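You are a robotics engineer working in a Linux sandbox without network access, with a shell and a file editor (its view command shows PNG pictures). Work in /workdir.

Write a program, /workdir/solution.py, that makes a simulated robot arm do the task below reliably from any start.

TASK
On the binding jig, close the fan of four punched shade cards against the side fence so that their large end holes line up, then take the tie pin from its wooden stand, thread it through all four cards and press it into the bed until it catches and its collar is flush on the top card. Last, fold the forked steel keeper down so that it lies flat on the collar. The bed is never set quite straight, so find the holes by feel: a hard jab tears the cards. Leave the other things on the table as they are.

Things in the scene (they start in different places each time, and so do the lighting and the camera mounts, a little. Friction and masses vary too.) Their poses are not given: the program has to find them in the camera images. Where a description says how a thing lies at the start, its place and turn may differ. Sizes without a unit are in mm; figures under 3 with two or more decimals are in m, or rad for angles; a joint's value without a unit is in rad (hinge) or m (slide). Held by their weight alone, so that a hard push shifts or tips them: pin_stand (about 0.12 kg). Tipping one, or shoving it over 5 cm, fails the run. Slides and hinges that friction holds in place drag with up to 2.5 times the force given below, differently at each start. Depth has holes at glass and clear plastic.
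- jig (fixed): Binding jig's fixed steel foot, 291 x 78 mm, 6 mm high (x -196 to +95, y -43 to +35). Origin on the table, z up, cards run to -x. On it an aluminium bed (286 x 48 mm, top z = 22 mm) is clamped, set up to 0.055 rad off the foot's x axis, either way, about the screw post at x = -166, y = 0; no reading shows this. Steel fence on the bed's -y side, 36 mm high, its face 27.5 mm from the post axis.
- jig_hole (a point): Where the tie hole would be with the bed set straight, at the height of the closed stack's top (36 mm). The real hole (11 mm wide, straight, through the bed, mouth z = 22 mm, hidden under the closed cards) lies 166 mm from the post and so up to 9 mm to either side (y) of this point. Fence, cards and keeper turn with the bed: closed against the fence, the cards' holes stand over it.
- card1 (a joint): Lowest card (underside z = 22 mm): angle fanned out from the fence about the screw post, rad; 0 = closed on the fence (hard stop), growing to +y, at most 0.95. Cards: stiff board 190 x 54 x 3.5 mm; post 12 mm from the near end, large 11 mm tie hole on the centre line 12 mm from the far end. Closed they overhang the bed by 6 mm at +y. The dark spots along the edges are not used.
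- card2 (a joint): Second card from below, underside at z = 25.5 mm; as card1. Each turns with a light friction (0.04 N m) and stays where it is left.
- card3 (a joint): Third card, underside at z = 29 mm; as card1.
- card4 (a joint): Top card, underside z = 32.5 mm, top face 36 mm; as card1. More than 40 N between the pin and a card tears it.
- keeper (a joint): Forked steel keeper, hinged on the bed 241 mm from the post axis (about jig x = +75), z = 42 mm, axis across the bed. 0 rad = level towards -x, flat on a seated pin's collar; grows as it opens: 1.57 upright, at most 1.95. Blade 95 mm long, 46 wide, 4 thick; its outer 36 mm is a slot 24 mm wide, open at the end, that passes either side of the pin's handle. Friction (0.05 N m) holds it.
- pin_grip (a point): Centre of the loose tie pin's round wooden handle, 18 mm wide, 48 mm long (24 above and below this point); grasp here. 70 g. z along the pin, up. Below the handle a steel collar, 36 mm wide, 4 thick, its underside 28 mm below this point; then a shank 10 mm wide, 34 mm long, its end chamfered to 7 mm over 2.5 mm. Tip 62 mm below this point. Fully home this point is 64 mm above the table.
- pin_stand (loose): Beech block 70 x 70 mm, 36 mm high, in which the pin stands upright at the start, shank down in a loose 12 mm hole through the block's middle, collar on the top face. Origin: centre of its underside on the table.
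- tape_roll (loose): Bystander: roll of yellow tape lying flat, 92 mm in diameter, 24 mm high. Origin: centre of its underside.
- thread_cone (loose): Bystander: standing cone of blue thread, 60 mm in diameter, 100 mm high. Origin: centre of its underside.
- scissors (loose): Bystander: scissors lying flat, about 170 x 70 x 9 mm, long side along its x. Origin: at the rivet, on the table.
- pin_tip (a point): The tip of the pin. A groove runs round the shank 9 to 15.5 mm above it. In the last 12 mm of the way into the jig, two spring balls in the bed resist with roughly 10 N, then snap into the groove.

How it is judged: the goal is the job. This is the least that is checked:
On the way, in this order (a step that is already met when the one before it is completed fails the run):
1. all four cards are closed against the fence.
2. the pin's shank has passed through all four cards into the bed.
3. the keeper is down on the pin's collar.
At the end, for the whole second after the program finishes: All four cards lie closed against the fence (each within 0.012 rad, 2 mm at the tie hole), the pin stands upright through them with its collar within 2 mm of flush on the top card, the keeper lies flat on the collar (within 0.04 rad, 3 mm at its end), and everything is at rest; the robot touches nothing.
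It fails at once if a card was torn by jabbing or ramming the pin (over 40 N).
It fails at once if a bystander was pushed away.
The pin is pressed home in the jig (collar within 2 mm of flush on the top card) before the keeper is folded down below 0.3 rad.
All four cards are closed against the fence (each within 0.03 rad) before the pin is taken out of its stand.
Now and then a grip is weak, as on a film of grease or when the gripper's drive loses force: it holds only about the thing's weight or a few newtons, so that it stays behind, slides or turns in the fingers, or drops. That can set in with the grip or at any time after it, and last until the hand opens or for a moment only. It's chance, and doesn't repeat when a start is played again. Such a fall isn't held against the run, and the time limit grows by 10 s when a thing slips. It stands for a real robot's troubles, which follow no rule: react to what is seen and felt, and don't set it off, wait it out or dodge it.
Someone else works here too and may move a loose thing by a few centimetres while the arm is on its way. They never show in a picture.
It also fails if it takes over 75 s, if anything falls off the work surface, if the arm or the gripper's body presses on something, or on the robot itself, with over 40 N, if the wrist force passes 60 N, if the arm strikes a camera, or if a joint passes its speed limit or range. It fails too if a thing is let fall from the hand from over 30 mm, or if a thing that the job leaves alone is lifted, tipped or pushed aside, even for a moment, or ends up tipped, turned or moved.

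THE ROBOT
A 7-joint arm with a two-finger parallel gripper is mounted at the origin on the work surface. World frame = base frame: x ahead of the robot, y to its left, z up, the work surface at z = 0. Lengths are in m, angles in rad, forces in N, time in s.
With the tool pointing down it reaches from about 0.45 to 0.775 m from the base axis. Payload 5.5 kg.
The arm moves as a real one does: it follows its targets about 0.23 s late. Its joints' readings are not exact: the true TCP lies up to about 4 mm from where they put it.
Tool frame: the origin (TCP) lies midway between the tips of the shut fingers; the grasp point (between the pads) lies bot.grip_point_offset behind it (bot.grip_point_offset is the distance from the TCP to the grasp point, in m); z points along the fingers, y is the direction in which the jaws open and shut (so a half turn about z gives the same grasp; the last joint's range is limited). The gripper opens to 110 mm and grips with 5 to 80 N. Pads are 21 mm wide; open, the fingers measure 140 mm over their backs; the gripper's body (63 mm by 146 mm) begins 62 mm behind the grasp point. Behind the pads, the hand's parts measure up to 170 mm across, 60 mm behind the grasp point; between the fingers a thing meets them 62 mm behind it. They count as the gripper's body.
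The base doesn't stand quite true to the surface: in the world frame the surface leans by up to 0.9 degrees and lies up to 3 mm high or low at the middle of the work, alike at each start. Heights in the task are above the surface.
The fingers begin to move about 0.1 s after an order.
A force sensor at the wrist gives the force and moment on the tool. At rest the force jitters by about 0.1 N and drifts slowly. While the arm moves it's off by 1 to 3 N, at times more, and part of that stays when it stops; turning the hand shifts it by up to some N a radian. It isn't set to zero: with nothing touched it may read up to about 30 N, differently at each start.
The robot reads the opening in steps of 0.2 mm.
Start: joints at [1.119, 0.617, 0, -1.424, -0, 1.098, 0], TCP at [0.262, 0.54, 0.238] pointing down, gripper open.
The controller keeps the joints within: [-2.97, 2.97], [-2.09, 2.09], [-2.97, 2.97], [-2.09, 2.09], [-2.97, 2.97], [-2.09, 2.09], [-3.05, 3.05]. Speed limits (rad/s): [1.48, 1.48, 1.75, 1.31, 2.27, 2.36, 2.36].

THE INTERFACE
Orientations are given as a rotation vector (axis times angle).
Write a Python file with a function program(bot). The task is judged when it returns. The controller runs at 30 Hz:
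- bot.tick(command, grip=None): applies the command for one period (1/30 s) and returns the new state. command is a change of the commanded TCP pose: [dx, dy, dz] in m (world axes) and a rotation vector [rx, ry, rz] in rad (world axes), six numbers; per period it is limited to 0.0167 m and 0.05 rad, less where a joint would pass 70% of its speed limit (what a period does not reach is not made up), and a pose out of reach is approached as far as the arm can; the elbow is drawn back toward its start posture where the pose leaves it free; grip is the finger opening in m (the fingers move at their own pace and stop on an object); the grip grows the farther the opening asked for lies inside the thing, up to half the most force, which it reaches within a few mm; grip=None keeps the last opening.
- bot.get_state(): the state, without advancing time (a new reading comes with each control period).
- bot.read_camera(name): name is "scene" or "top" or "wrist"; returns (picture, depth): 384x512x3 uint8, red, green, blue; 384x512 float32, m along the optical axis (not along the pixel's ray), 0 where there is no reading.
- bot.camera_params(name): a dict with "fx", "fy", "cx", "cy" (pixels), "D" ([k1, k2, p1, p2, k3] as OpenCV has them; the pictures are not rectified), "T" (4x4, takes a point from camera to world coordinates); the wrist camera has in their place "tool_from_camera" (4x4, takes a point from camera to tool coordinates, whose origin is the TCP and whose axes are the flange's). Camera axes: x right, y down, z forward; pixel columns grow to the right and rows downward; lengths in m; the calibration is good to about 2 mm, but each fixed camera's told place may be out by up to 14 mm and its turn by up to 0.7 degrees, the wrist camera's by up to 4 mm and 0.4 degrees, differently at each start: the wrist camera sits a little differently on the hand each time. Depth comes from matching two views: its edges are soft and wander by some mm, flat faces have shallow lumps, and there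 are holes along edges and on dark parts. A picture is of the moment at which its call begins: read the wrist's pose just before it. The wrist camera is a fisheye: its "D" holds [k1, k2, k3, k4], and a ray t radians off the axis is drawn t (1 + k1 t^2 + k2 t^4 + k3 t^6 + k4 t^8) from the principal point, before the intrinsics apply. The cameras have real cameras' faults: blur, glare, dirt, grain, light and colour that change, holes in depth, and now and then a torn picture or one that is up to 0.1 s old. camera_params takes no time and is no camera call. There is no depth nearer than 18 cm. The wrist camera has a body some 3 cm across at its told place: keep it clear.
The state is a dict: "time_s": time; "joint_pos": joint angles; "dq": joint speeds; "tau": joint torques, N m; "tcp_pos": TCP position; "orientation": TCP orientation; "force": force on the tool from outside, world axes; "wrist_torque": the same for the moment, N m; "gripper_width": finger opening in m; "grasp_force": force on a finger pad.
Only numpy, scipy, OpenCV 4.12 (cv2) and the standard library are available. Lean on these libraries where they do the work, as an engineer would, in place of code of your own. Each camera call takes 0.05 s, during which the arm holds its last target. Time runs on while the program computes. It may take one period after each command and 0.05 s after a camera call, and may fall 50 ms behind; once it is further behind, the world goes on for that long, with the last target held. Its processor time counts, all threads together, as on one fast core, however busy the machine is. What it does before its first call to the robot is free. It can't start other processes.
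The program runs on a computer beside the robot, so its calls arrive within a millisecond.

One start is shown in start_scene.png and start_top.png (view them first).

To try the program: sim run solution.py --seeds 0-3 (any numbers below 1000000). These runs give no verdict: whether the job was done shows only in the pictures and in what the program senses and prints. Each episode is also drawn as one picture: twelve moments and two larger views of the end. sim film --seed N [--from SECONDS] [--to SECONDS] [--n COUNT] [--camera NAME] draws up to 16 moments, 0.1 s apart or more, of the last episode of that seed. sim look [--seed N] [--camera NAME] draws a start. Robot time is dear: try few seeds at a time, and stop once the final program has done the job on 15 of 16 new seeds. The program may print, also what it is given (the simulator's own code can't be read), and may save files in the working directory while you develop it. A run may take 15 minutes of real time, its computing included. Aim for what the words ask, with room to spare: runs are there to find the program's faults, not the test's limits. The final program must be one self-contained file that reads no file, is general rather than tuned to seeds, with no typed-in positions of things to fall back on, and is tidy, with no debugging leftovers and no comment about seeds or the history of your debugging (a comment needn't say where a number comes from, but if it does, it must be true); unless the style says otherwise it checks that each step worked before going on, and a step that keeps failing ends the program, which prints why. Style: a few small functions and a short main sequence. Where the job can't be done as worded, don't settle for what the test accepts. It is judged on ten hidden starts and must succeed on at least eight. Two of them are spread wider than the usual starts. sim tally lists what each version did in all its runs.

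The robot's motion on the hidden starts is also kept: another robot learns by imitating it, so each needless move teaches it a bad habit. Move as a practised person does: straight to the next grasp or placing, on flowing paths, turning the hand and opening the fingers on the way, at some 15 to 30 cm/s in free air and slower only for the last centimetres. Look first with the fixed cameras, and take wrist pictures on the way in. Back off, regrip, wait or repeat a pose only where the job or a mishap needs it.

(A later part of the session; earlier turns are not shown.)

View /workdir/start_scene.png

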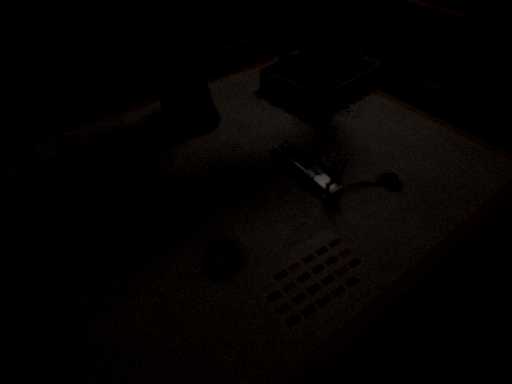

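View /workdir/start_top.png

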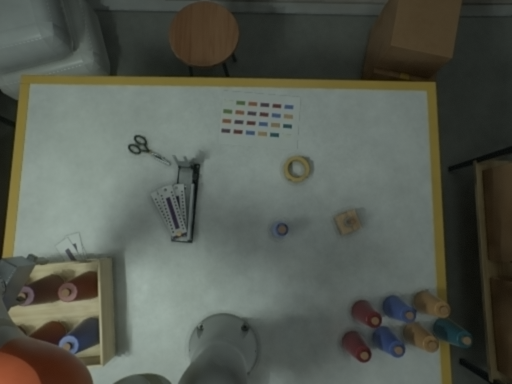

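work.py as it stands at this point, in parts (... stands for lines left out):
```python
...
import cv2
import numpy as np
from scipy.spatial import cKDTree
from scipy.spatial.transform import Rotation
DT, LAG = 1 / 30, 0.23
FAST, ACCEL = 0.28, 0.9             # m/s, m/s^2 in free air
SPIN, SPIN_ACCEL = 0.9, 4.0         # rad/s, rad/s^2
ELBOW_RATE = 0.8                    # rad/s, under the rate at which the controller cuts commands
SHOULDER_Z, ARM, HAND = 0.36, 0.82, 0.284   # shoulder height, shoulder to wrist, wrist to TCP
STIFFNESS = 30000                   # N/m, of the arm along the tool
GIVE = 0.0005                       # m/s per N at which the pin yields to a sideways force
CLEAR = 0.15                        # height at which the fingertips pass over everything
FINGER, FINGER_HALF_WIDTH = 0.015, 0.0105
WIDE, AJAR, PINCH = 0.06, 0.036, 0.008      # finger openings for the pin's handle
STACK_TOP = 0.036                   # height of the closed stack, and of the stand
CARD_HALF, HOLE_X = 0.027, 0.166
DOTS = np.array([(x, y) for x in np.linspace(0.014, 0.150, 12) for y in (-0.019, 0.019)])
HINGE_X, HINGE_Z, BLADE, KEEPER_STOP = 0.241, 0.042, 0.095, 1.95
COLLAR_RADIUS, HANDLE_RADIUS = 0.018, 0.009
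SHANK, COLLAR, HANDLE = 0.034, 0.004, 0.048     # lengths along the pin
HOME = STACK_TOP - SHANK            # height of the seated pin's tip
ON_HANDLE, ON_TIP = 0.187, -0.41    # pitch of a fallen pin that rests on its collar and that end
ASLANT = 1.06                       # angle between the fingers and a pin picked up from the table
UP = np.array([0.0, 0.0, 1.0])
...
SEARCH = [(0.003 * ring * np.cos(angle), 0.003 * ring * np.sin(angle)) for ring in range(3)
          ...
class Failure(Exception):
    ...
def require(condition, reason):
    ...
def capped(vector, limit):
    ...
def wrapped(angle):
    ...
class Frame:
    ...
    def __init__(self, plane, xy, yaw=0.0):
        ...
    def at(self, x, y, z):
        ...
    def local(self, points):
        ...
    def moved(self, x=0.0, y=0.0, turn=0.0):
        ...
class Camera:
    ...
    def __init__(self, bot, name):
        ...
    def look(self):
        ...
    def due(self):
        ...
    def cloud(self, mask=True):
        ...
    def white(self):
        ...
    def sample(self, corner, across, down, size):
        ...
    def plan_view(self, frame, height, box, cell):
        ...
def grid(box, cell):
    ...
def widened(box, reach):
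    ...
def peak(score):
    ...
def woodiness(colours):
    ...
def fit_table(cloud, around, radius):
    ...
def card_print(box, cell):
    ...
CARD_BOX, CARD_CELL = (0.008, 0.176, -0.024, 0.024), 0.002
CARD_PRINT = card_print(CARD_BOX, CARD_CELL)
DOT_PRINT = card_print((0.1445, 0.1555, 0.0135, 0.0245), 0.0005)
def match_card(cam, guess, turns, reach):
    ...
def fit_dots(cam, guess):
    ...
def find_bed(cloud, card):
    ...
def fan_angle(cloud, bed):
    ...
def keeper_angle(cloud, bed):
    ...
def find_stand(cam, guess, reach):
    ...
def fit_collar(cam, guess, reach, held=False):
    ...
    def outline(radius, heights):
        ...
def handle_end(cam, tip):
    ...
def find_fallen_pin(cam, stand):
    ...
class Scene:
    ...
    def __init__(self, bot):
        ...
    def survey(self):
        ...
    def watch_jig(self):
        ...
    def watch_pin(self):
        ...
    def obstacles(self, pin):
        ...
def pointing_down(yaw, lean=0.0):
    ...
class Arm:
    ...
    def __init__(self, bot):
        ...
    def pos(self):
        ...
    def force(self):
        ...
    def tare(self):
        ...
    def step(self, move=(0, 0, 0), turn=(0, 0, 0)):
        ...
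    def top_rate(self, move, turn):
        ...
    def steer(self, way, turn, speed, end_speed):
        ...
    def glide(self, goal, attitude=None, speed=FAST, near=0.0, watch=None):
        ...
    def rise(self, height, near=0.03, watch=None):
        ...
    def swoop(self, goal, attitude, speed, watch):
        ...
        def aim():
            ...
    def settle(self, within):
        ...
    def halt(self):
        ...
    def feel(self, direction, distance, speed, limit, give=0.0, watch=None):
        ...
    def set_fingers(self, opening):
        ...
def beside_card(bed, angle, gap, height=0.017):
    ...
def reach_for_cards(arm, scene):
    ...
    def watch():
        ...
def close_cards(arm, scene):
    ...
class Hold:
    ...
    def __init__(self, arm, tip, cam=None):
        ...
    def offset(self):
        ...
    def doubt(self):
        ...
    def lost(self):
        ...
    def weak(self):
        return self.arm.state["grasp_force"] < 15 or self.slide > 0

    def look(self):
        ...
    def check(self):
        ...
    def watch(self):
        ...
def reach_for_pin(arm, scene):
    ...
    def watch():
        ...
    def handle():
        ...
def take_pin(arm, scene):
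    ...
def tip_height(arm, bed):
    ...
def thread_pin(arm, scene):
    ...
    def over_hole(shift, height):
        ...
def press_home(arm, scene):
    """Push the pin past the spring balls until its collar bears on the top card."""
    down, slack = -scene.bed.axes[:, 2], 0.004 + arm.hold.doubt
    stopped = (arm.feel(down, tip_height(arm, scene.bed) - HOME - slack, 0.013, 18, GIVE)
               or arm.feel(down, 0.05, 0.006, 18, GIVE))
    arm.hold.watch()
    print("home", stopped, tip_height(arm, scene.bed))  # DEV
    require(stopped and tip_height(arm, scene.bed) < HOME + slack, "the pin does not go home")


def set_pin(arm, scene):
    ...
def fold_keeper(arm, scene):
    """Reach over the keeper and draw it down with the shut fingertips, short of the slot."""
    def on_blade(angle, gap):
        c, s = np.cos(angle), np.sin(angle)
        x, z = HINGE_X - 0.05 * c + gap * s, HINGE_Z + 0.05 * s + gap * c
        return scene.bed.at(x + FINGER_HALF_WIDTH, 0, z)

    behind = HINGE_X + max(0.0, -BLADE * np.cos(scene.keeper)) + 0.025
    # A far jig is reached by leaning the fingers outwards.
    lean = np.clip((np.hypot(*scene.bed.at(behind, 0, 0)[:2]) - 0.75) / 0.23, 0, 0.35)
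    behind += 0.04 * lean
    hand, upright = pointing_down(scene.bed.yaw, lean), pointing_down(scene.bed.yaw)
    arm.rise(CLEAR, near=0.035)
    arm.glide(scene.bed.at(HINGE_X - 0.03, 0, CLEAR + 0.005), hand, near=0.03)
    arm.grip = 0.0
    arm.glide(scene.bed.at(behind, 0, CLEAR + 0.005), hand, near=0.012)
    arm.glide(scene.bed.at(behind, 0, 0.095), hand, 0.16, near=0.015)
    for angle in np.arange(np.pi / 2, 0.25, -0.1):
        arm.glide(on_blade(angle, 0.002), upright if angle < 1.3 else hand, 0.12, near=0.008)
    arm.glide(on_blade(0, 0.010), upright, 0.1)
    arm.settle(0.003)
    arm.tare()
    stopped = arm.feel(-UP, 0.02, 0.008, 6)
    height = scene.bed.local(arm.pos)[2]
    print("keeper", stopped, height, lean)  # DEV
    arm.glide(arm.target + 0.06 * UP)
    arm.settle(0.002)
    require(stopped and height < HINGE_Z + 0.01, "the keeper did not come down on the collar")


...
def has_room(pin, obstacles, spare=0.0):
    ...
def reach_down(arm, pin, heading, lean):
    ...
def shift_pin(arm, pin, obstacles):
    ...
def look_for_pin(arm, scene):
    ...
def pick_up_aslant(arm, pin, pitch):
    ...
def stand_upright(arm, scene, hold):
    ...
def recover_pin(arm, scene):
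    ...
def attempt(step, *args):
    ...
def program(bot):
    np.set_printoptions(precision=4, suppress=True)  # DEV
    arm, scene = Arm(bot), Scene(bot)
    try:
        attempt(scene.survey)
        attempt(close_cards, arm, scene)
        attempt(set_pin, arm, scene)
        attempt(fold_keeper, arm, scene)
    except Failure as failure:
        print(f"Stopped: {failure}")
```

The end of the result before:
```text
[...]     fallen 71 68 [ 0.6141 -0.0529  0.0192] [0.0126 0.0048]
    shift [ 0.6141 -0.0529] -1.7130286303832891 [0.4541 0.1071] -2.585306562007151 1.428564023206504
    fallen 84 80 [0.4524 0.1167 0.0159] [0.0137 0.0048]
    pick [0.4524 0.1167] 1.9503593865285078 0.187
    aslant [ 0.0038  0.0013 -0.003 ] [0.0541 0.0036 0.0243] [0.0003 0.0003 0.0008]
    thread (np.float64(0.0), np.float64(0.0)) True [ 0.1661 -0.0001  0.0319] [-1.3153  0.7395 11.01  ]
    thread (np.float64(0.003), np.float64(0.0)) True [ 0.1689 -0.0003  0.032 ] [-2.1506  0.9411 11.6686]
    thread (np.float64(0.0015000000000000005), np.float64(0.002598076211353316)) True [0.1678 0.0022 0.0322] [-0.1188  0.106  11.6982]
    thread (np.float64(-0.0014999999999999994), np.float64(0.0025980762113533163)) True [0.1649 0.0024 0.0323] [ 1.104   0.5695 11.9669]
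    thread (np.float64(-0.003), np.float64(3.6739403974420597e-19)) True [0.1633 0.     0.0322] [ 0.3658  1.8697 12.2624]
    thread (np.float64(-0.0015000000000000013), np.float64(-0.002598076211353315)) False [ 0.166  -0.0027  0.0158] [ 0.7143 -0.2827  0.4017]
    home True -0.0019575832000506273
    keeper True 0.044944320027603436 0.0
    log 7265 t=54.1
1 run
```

```bash
cd /workdir; python3 - <<'E'
s=open('work.py').read()
for a,b in (("< 15 or self.slide > 0\n","< 15 or self.slide > 0.008\n"),("-scene.bed.axes[:, 2], 0.004 + arm.hold.doubt","-scene.bed.axes[:, 2], 0.005 + arm.hold.doubt"),
 ('''        print(f"Stopped: {failure}")\n''','''        print(f"Stopped: {failure}")\n    else:\n        print("Done: cards closed, pin home, keeper down")\n''')):
    assert s.count(a)==1,a; s=s.replace(a,b)
open('work.py','w').write(s)
E
(sed 's/\[:2\]) - 0.75) \/ 0.23/[:2]) - 0.68) \/ 0.23/' work.py; cat rec.py) > dev.py; sim run dev.py --seeds 10 | sed -f filt; python3 - <<'E'
import pickle,numpy as np,cv2
o=pickle.load(open('d/r7265.pkl','rb'));t=np.array([s['time_s'] for s,c,g in o['log']]);p=np.array([s['tcp_pos'] for s,c,g in o['log']]);F=np.array([s['force'] for s,c,g in o['log']])
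v=np.linalg.norm(np.diff(p,axis=0),axis=1)/np.diff(t);im=np.full((900,1500,3),255,np.uint8)
def pl(x,y,c): cv2.polylines(im,[np.c_[x,y].astype(np.int32)],False,c,1,cv2.LINE_AA)
for k in range(4): pl([0,1500],[380-k*100]*2,(220,220,220))
pl(t[1:]*60,380-v*1000,(0,0,200));pl(t*60,380-p[:,2]*1000,(200,0,0));pl(t*60,380-np.linalg.norm(F-F[150],axis=1)*5,(0,150,0))
pl(650-p[:,1]*1000,880-p[:,2]*1500,(0,0,0));pl(800+p[:,0]*1400-350,880-p[:,2]*1500,(0,0,0))
cv2.imwrite('a.png',im)
E
sim film --seed 10 --from 17.5 --to 23 --n 12
```

View /workdir/a.png

```text
seed 10: ran (23.33 s, 0.13 s of it while the program computed)
  peaks (forces smoothed over 0.04 s; joint_speed as a share of its limit): {'wrist_N': 17.94, 'joint_speed': 0.48}
  printed:
    fence True [0.1254 0.039  0.0172]
    closed [ 0.4612  0.0347 -0.0025] 0.026391619452658027
    left 0.00935394455527268
     c0.93 c0.94 c0.95 c0.95 c0.94 c0.92 c0.94held [-0.0005  0.0037  0.0497] 0.009000000000000001 0.017263999999999998 39.983474951804965
     h0.5/40 h0.0/40 h0.0/40 h0.0/40 h0.0/40 h0.5/40 h0.5/40 h1.0/40 h0.0/40thread (np.float64(0.0), np.float64(0.0)) False [0.1654 0.0003 0.0158] [-1.2303  1.2519  1.05  ]
     h0.5/40home True 0.0006282107139308387
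    keeper True 0.04492177872870955 0.28342871251025614
    Done: cards closed, pin home, keeper down
    log 7265 t=22.0
seed 10 drawn, picture: /workdir/pics/film_34_10.png
1 run
picture: /workdir/pics/part_2_10.png
```

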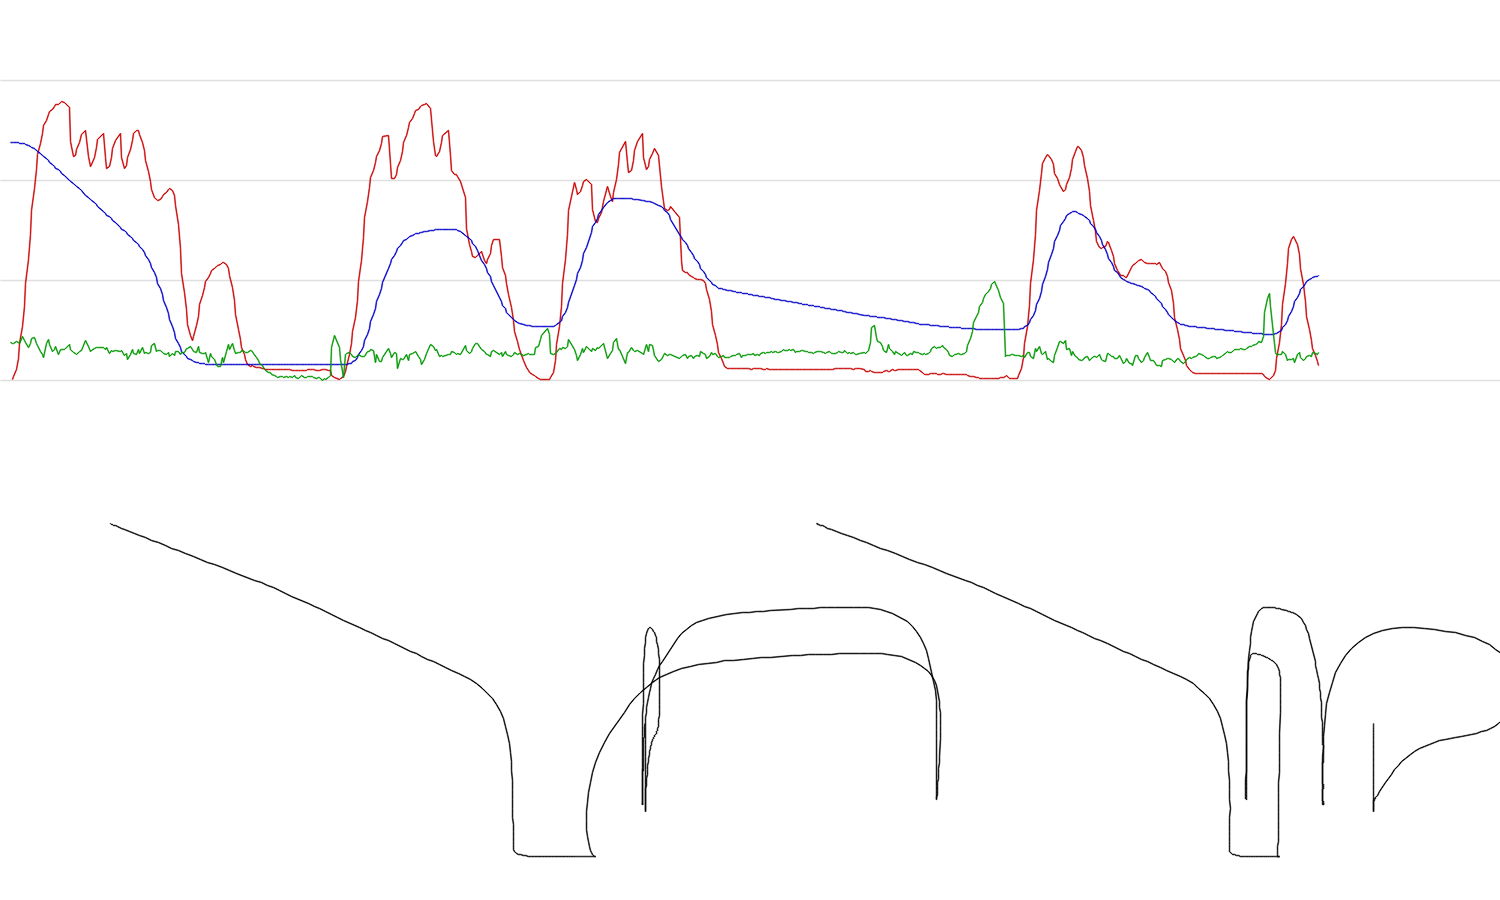

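```bash
cd /workdir; grep -v '# DEV' work.py > solution.py; python3 -c "import solution"; grep -n "print(" solution.py; awk 'length>110' solution.py; wc -l solution.py; cat -s solution.py | diff - solution.py | wc -l; sim run solution.py --seeds 100-107
```

```text
172:def card_print(box, cell):
183:CARD_PRINT = card_print(CARD_BOX, CARD_CELL)
184:DOT_PRINT = card_print((0.1445, 0.1555, 0.0135, 0.0245), 0.0005)
820:            print(f"{step.__name__}: {failure}; trying again")
831:        print(f"Stopped: {failure}")
833:        print("Done: cards closed, pin home, keeper down")
833 solution.py
90
seed 100: ran (23.77 s, 0.09 s of it while the program computed)
  peaks (forces smoothed over 0.04 s; joint_speed as a share of its limit): {'wrist_N': 17.98, 'joint_speed': 0.52}
  printed:
    Done: cards closed, pin home, keeper down
seed 101: ran (22.47 s, 0.09 s of it while the program computed)
  peaks (forces smoothed over 0.04 s; joint_speed as a share of its limit): {'wrist_N': 17.57, 'joint_speed': 0.57}
  printed:
    Done: cards closed, pin home, keeper down
seed 102: ran (23.35 s, 0.1 s of it while the program computed)
  peaks (forces smoothed over 0.04 s; joint_speed as a share of its limit): {'wrist_N': 18.19, 'joint_speed': 0.57}
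  printed:
    Done: cards closed, pin home, keeper down
seed 103: ran (24.14 s, 0.09 s of it while the program computed)
  peaks (forces smoothed over 0.04 s; joint_speed as a share of its limit): {'wrist_N': 18.1, 'joint_speed': 0.58}
  printed:
    Done: cards closed, pin home, keeper down
seed 104: ran (23.82 s, 0.09 s of it while the program computed)
  peaks (forces smoothed over 0.04 s; joint_speed as a share of its limit): {'wrist_N': 17.49, 'joint_speed': 0.58}
  printed:
    Done: cards closed, pin home, keeper down
seed 105: ran (24.0 s, 0.1 s of it while the program computed)
  peaks (forces smoothed over 0.04 s; joint_speed as a share of its limit): {'wrist_N': 17.33, 'joint_speed': 0.55}
  printed:
    Done: cards closed, pin home, keeper down
seed 106: ran (22.73 s, 0.08 s of it while the program computed)
  peaks (forces smoothed over 0.04 s; joint_speed as a share of its limit): {'wrist_N': 18.11, 'joint_speed': 0.58}
  printed:
    Done: cards closed, pin home, keeper down
seed 107: ran (24.32 s, 0.11 s of it while the program computed)
  peaks (forces smoothed over 0.04 s; joint_speed as a share of its limit): {'wrist_N': 18.67, 'joint_speed': 0.58}
  printed:
    Done: cards closed, pin home, keeper down
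seed 100 drawn, picture: /workdir/pics/film_42_100.png
seed 101 drawn, picture: /workdir/pics/film_42_101.png
seed 102 drawn, picture: /workdir/pics/film_42_102.png
seed 103 drawn, picture: /workdir/pics/film_42_103.png
seed 104 drawn, picture: /workdir/pics/film_42_104.png
seed 105 drawn, picture: /workdir/pics/film_42_105.png
seed 106 drawn, picture: /workdir/pics/film_42_106.png
seed 107 drawn, picture: /workdir/pics/film_42_107.png
8 run
```

```bash
cd /workdir; sim run solution.py --seeds 108-115 | grep -v drawn; sim tally | tail -8; python3 - <<'E'
import cv2,glob,numpy as np
ims=[]
for k in range(100,116):
    im=cv2.imread(glob.glob('pics/film_*_%d.png'%k)[0]);c=im[675+130:675+310,190:390]
    c=cv2.resize(np.clip(c*(140/c.mean()),0,255).astype(np.uint8),None,fx=2,fy=2,interpolation=cv2.INTER_CUBIC);cv2.putText(c,str(k),(5,20),0,.7,(0,0,255),2);ims.append(c)
cv2.imwrite('a.png',np.vstack([np.hstack(ims[i:i+4]) for i in range(0,16,4)]))
E
```

View /workdir/a.png

```text
seed 108: ran (22.87 s, 0.1 s of it while the program computed)
  peaks (forces smoothed over 0.04 s; joint_speed as a share of its limit): {'wrist_N': 18.26, 'joint_speed': 0.56}
  printed:
    set_pin: the grip on the pin is too weak; trying again
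    Done: cards closed, pin home, keeper down
seed 109: ran (22.25 s, 0.1 s of it while the program computed)
  peaks (forces smoothed over 0.04 s; joint_speed as a share of its limit): {'wrist_N': 19.17, 'joint_speed': 0.56}
  printed:
    Done: cards closed, pin home, keeper down
seed 110: ran (24.15 s, 0.1 s of it while the program computed)
  peaks (forces smoothed over 0.04 s; joint_speed as a share of its limit): {'wrist_N': 17.91, 'joint_speed': 0.54}
  printed:
    Done: cards closed, pin home, keeper down
seed 111: ran (22.72 s, 0.09 s of it while the program computed)
  peaks (forces smoothed over 0.04 s; joint_speed as a share of its limit): {'wrist_N': 18.83, 'joint_speed': 0.51}
  printed:
    Done: cards closed, pin home, keeper down
seed 112: ran (23.74 s, 0.11 s of it while the program computed)
  peaks (forces smoothed over 0.04 s; joint_speed as a share of its limit): {'wrist_N': 17.57, 'joint_speed': 0.58}
  printed:
    Done: cards closed, pin home, keeper down
seed 113: ran (23.14 s, 0.11 s of it while the program computed)
  peaks (forces smoothed over 0.04 s; joint_speed as a share of its limit): {'wrist_N': 17.55, 'joint_speed': 0.59}
  printed:
    Done: cards closed, pin home, keeper down
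seed 114: ran (25.01 s, 0.11 s of it while the program computed)
  peaks (forces smoothed over 0.04 s; joint_speed as a share of its limit): {'wrist_N': 18.69, 'joint_speed': 0.57}
  printed:
    set_pin: the grip on the pin is too weak; trying again
    Done: cards closed, pin home, keeper down
seed 115: ran (22.87 s, 0.12 s of it while the program computed)
  peaks (forces smoothed over 0.04 s; joint_speed as a share of its limit): {'wrist_N': 18.81, 'joint_speed': 0.56}
  printed:
    Done: cards closed, pin home, keeper down
8 run
version 7, dev.py: 2 runs, on seeds 8-9; peak wrist force 18 N, highest fall 105 mm, largest shift of a thing to be left alone 3 mm
version 8, dev.py: 3 runs, on seeds 9-11; peak wrist force 35 N, highest fall 105 mm, largest shift of a thing to be left alone 3 mm
version 9, dev.py: 1 runs, on seeds 0; peak wrist force 19 N, highest fall 0 mm, largest shift of a thing to be left alone 0 mm
version 10, dev.py: 1 runs, on seeds 5; peak wrist force 18 N, highest fall 0 mm, largest shift of a thing to be left alone 0 mm
version 11, dev.py: 1 runs, on seeds 1; peak wrist force 18 N, highest fall 0 mm, largest shift of a thing to be left alone 3 mm
version 12, dev.py: 1 runs, on seeds 10; peak wrist force 17 N, highest fall 111 mm, largest shift of a thing to be left alone 3 mm
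version 13, dev.py: 1 runs, on seeds 10; peak wrist force 18 N, highest fall 0 mm, largest shift of a thing to be left alone 3 mm
version 14, solution.py as it stands: 16 runs, on seeds 100-115; peak wrist force 19 N, highest fall 0 mm, largest shift of a thing to be left alone 4 mm
```

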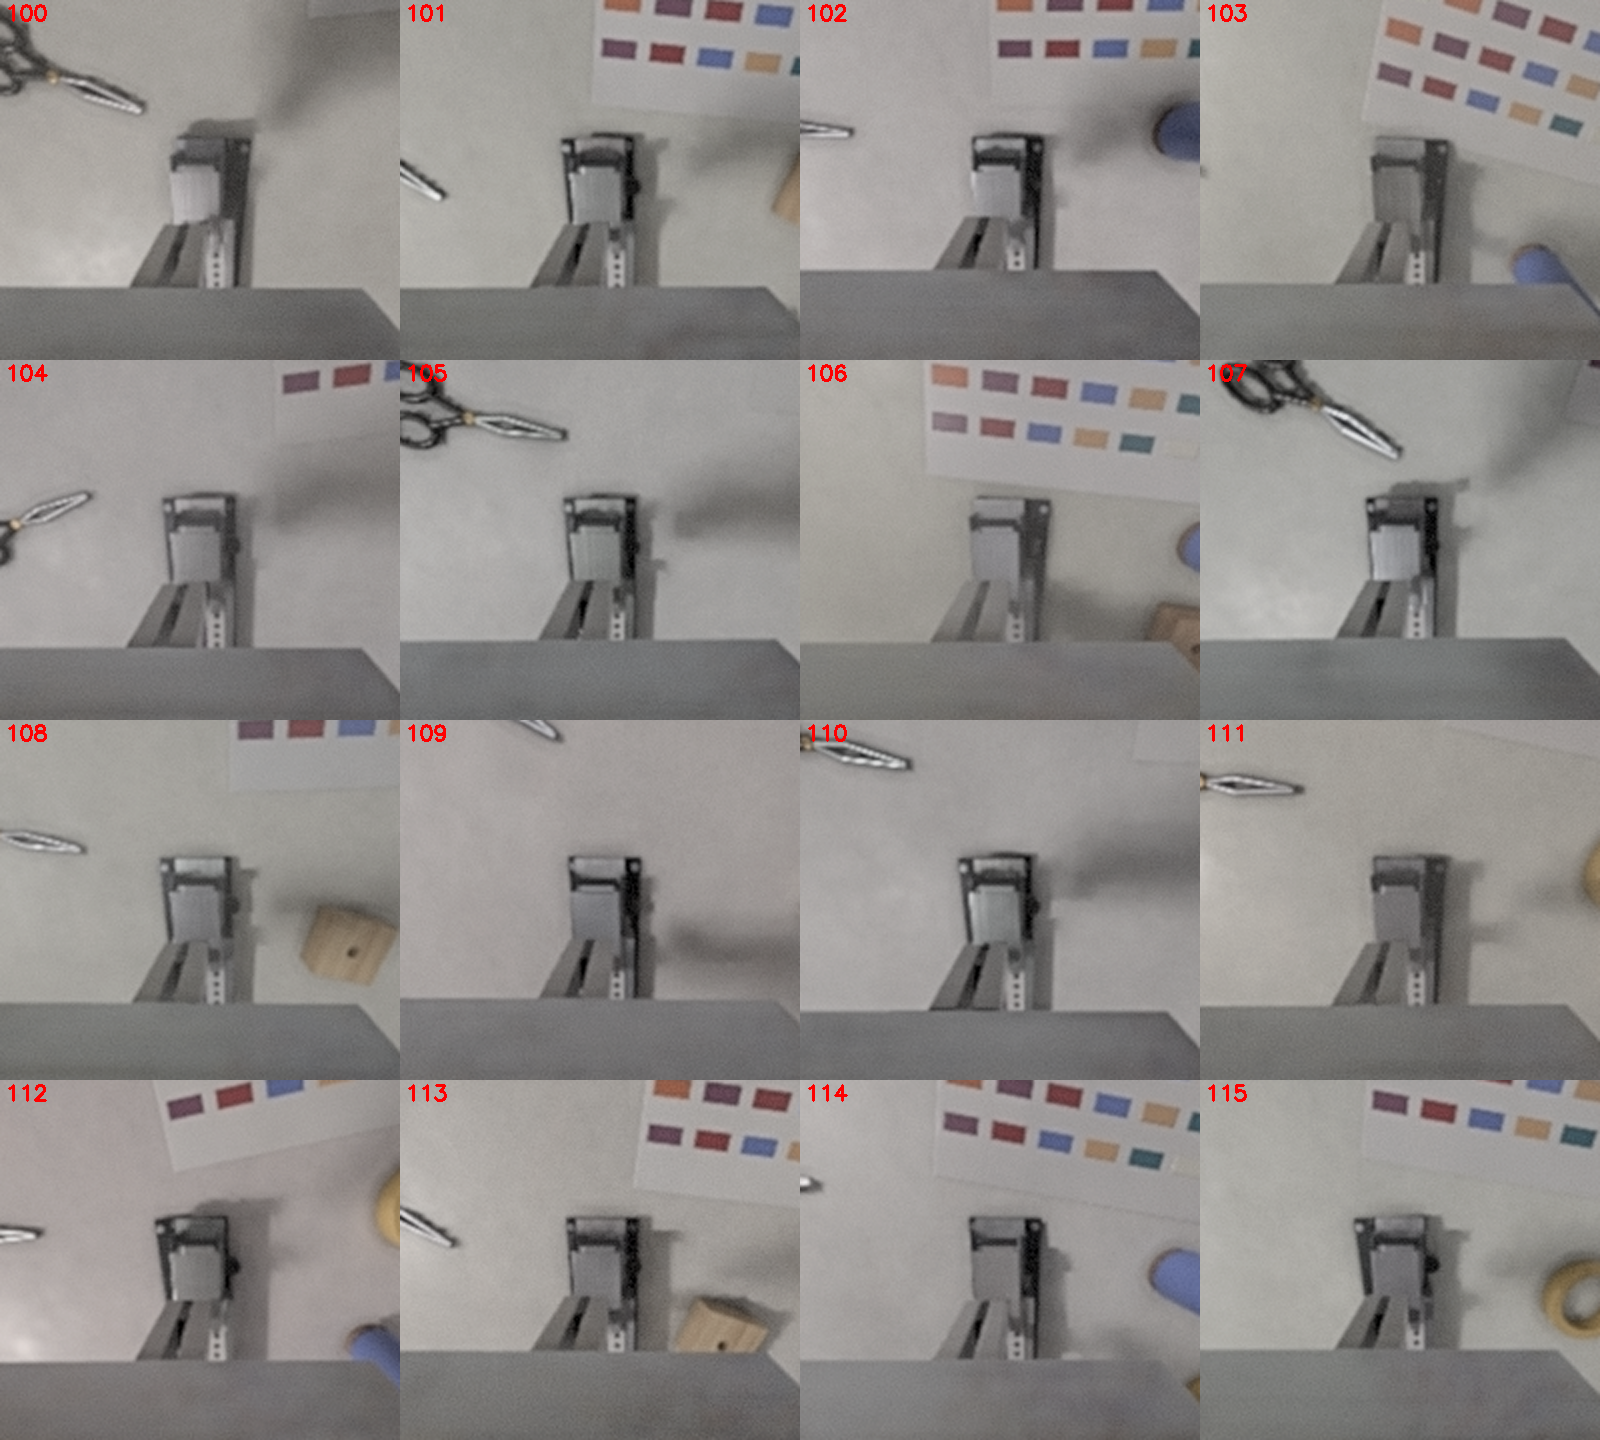

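```bash
cd /workdir; sim tally | head -7; python3 - <<'E'
import pickle
from solution import *
np.set_printoptions(precision=1,suppress=True)
class C:
    def camera_params(s,n): return o['par'][n]
    def read_camera(s,n): return s.p[2]
    def get_state(s): return s.p[1]
for k,seed,xy in (('7265',10,(.569,-.287)),('5825',1,(.5694,-.2968)),('3376',0,(.4883,-.2648)),('0036',5,None)):
  if xy is None: continue
  o=pickle.load(open('d/r%s.pkl'%k,'rb'));b=C();cam=Camera(b,'wrist');P=o['pics']
  i=next(i for i,p in enumerate(P) if p[1]['grasp_force']>30);V=[]
  for b.p in P[i-1:i+1]:
    cam.look();F=Frame(np.array([0,0,cam.tool[2,3]*0+P[i][1]['tcp_pos'][2]-.0517]),xy);V.append(cam.plan_view(F,.036,(.012,.06,-.06,.06),.0005)[...,1])
  T=V[0][20:-20,20:-20];s,c=peak(cv2.matchTemplate(V[1],T,cv2.TM_CCOEFF_NORMED));print('seed',seed,'stand shift at grasp, mm',(c-20)*.5,round(s,2))
E
python3 -c "
import cv2,glob;cv2.imwrite('a.png',cv2.imread(glob.glob('pics/film_*_114.png')[0]))"
```

View /workdir/a.png

```text
versions 1-2: 9 runs
version 3, dev.py: 1 runs, on seeds 0; peak wrist force 31 N, highest fall 0 mm, largest shift of a thing to be left alone 0 mm
version 4, dev.py: 4 runs, on seeds 1-4; peak wrist force 20 N, highest fall 0 mm, largest shift of a thing to be left alone 3 mm
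version 5, dev.py: 8 runs, on seeds 3-10; peak wrist force 19 N, highest fall 0 mm, largest shift of a thing to be left alone 3 mm
version 6, dev.py: 2 runs, on seeds 8-9; peak wrist force 12 N, highest fall 96 mm, largest shift of a thing to be left alone 3 mm
version 7, dev.py: 2 runs, on seeds 8-9; peak wrist force 18 N, highest fall 105 mm, largest shift of a thing to be left alone 3 mm
version 8, dev.py: 3 runs, on seeds 9-11; peak wrist force 35 N, highest fall 105 mm, largest shift of a thing to be left alone 3 mm
seed 10 stand shift at grasp, mm [0.4 2.7] 0.98
seed 1 stand shift at grasp, mm [-0.7  2.5] 0.94
seed 0 stand shift at grasp, mm [ 0.1 -0. ] 0.97
```

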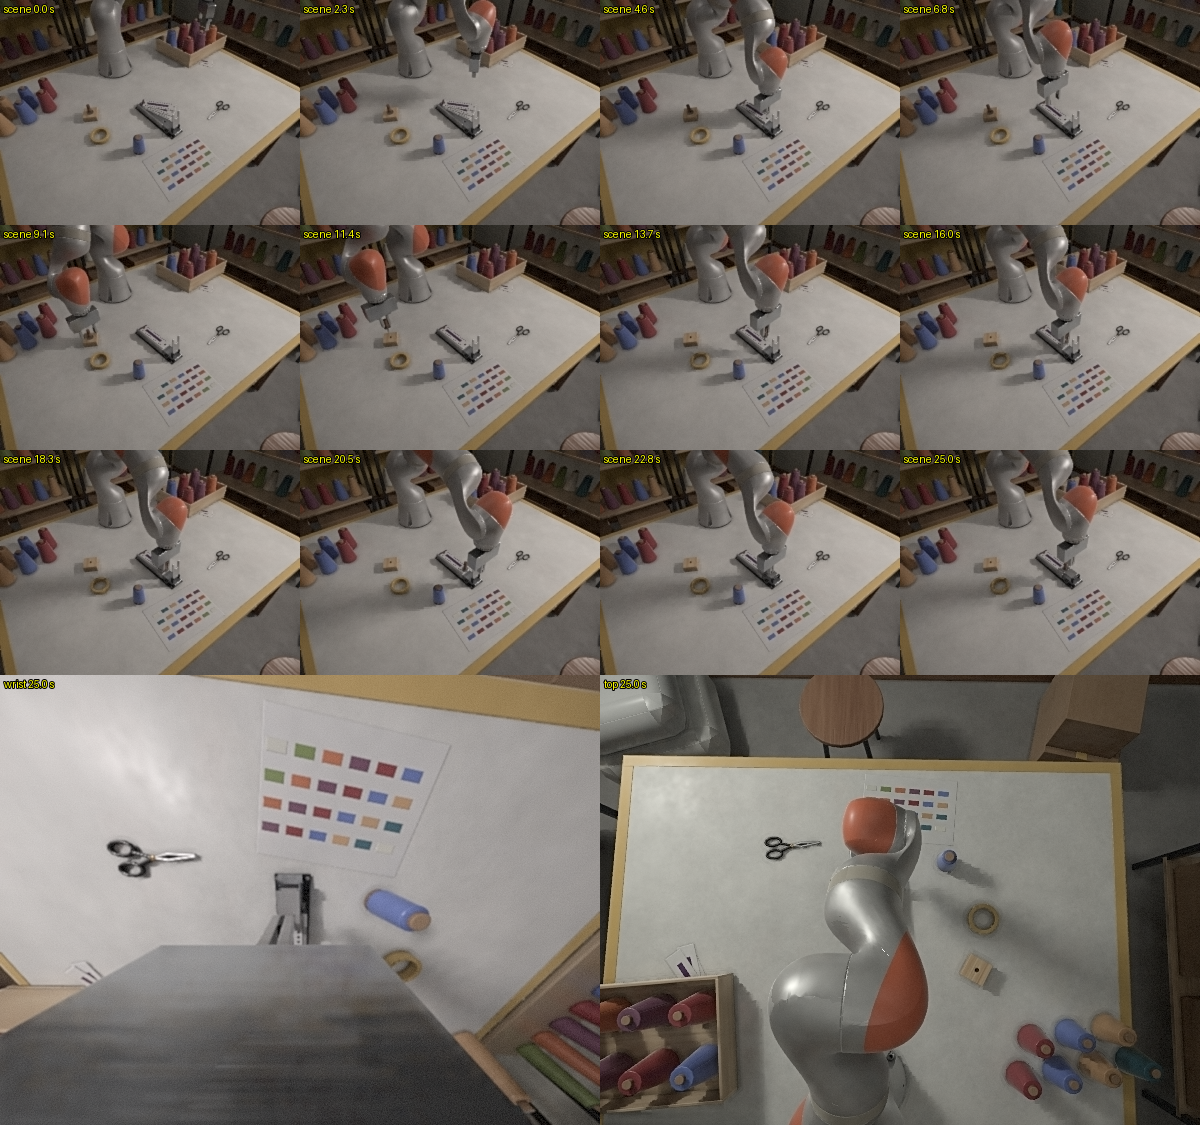

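```bash
cd /workdir; rm -rf d __pycache__ filt a.png b.png top.png scene.png wrist.png; ls *.py | grep -vx solution.py | xargs rm; ls; sim tally | tail -1
```

```text
pics
solution.py
start_scene.png
start_top.png
version 14, solution.py as it stands: 16 runs, on seeds 100-115; peak wrist force 19 N, highest fall 0 mm, largest shift of a thing to be left alone 4 mm
```

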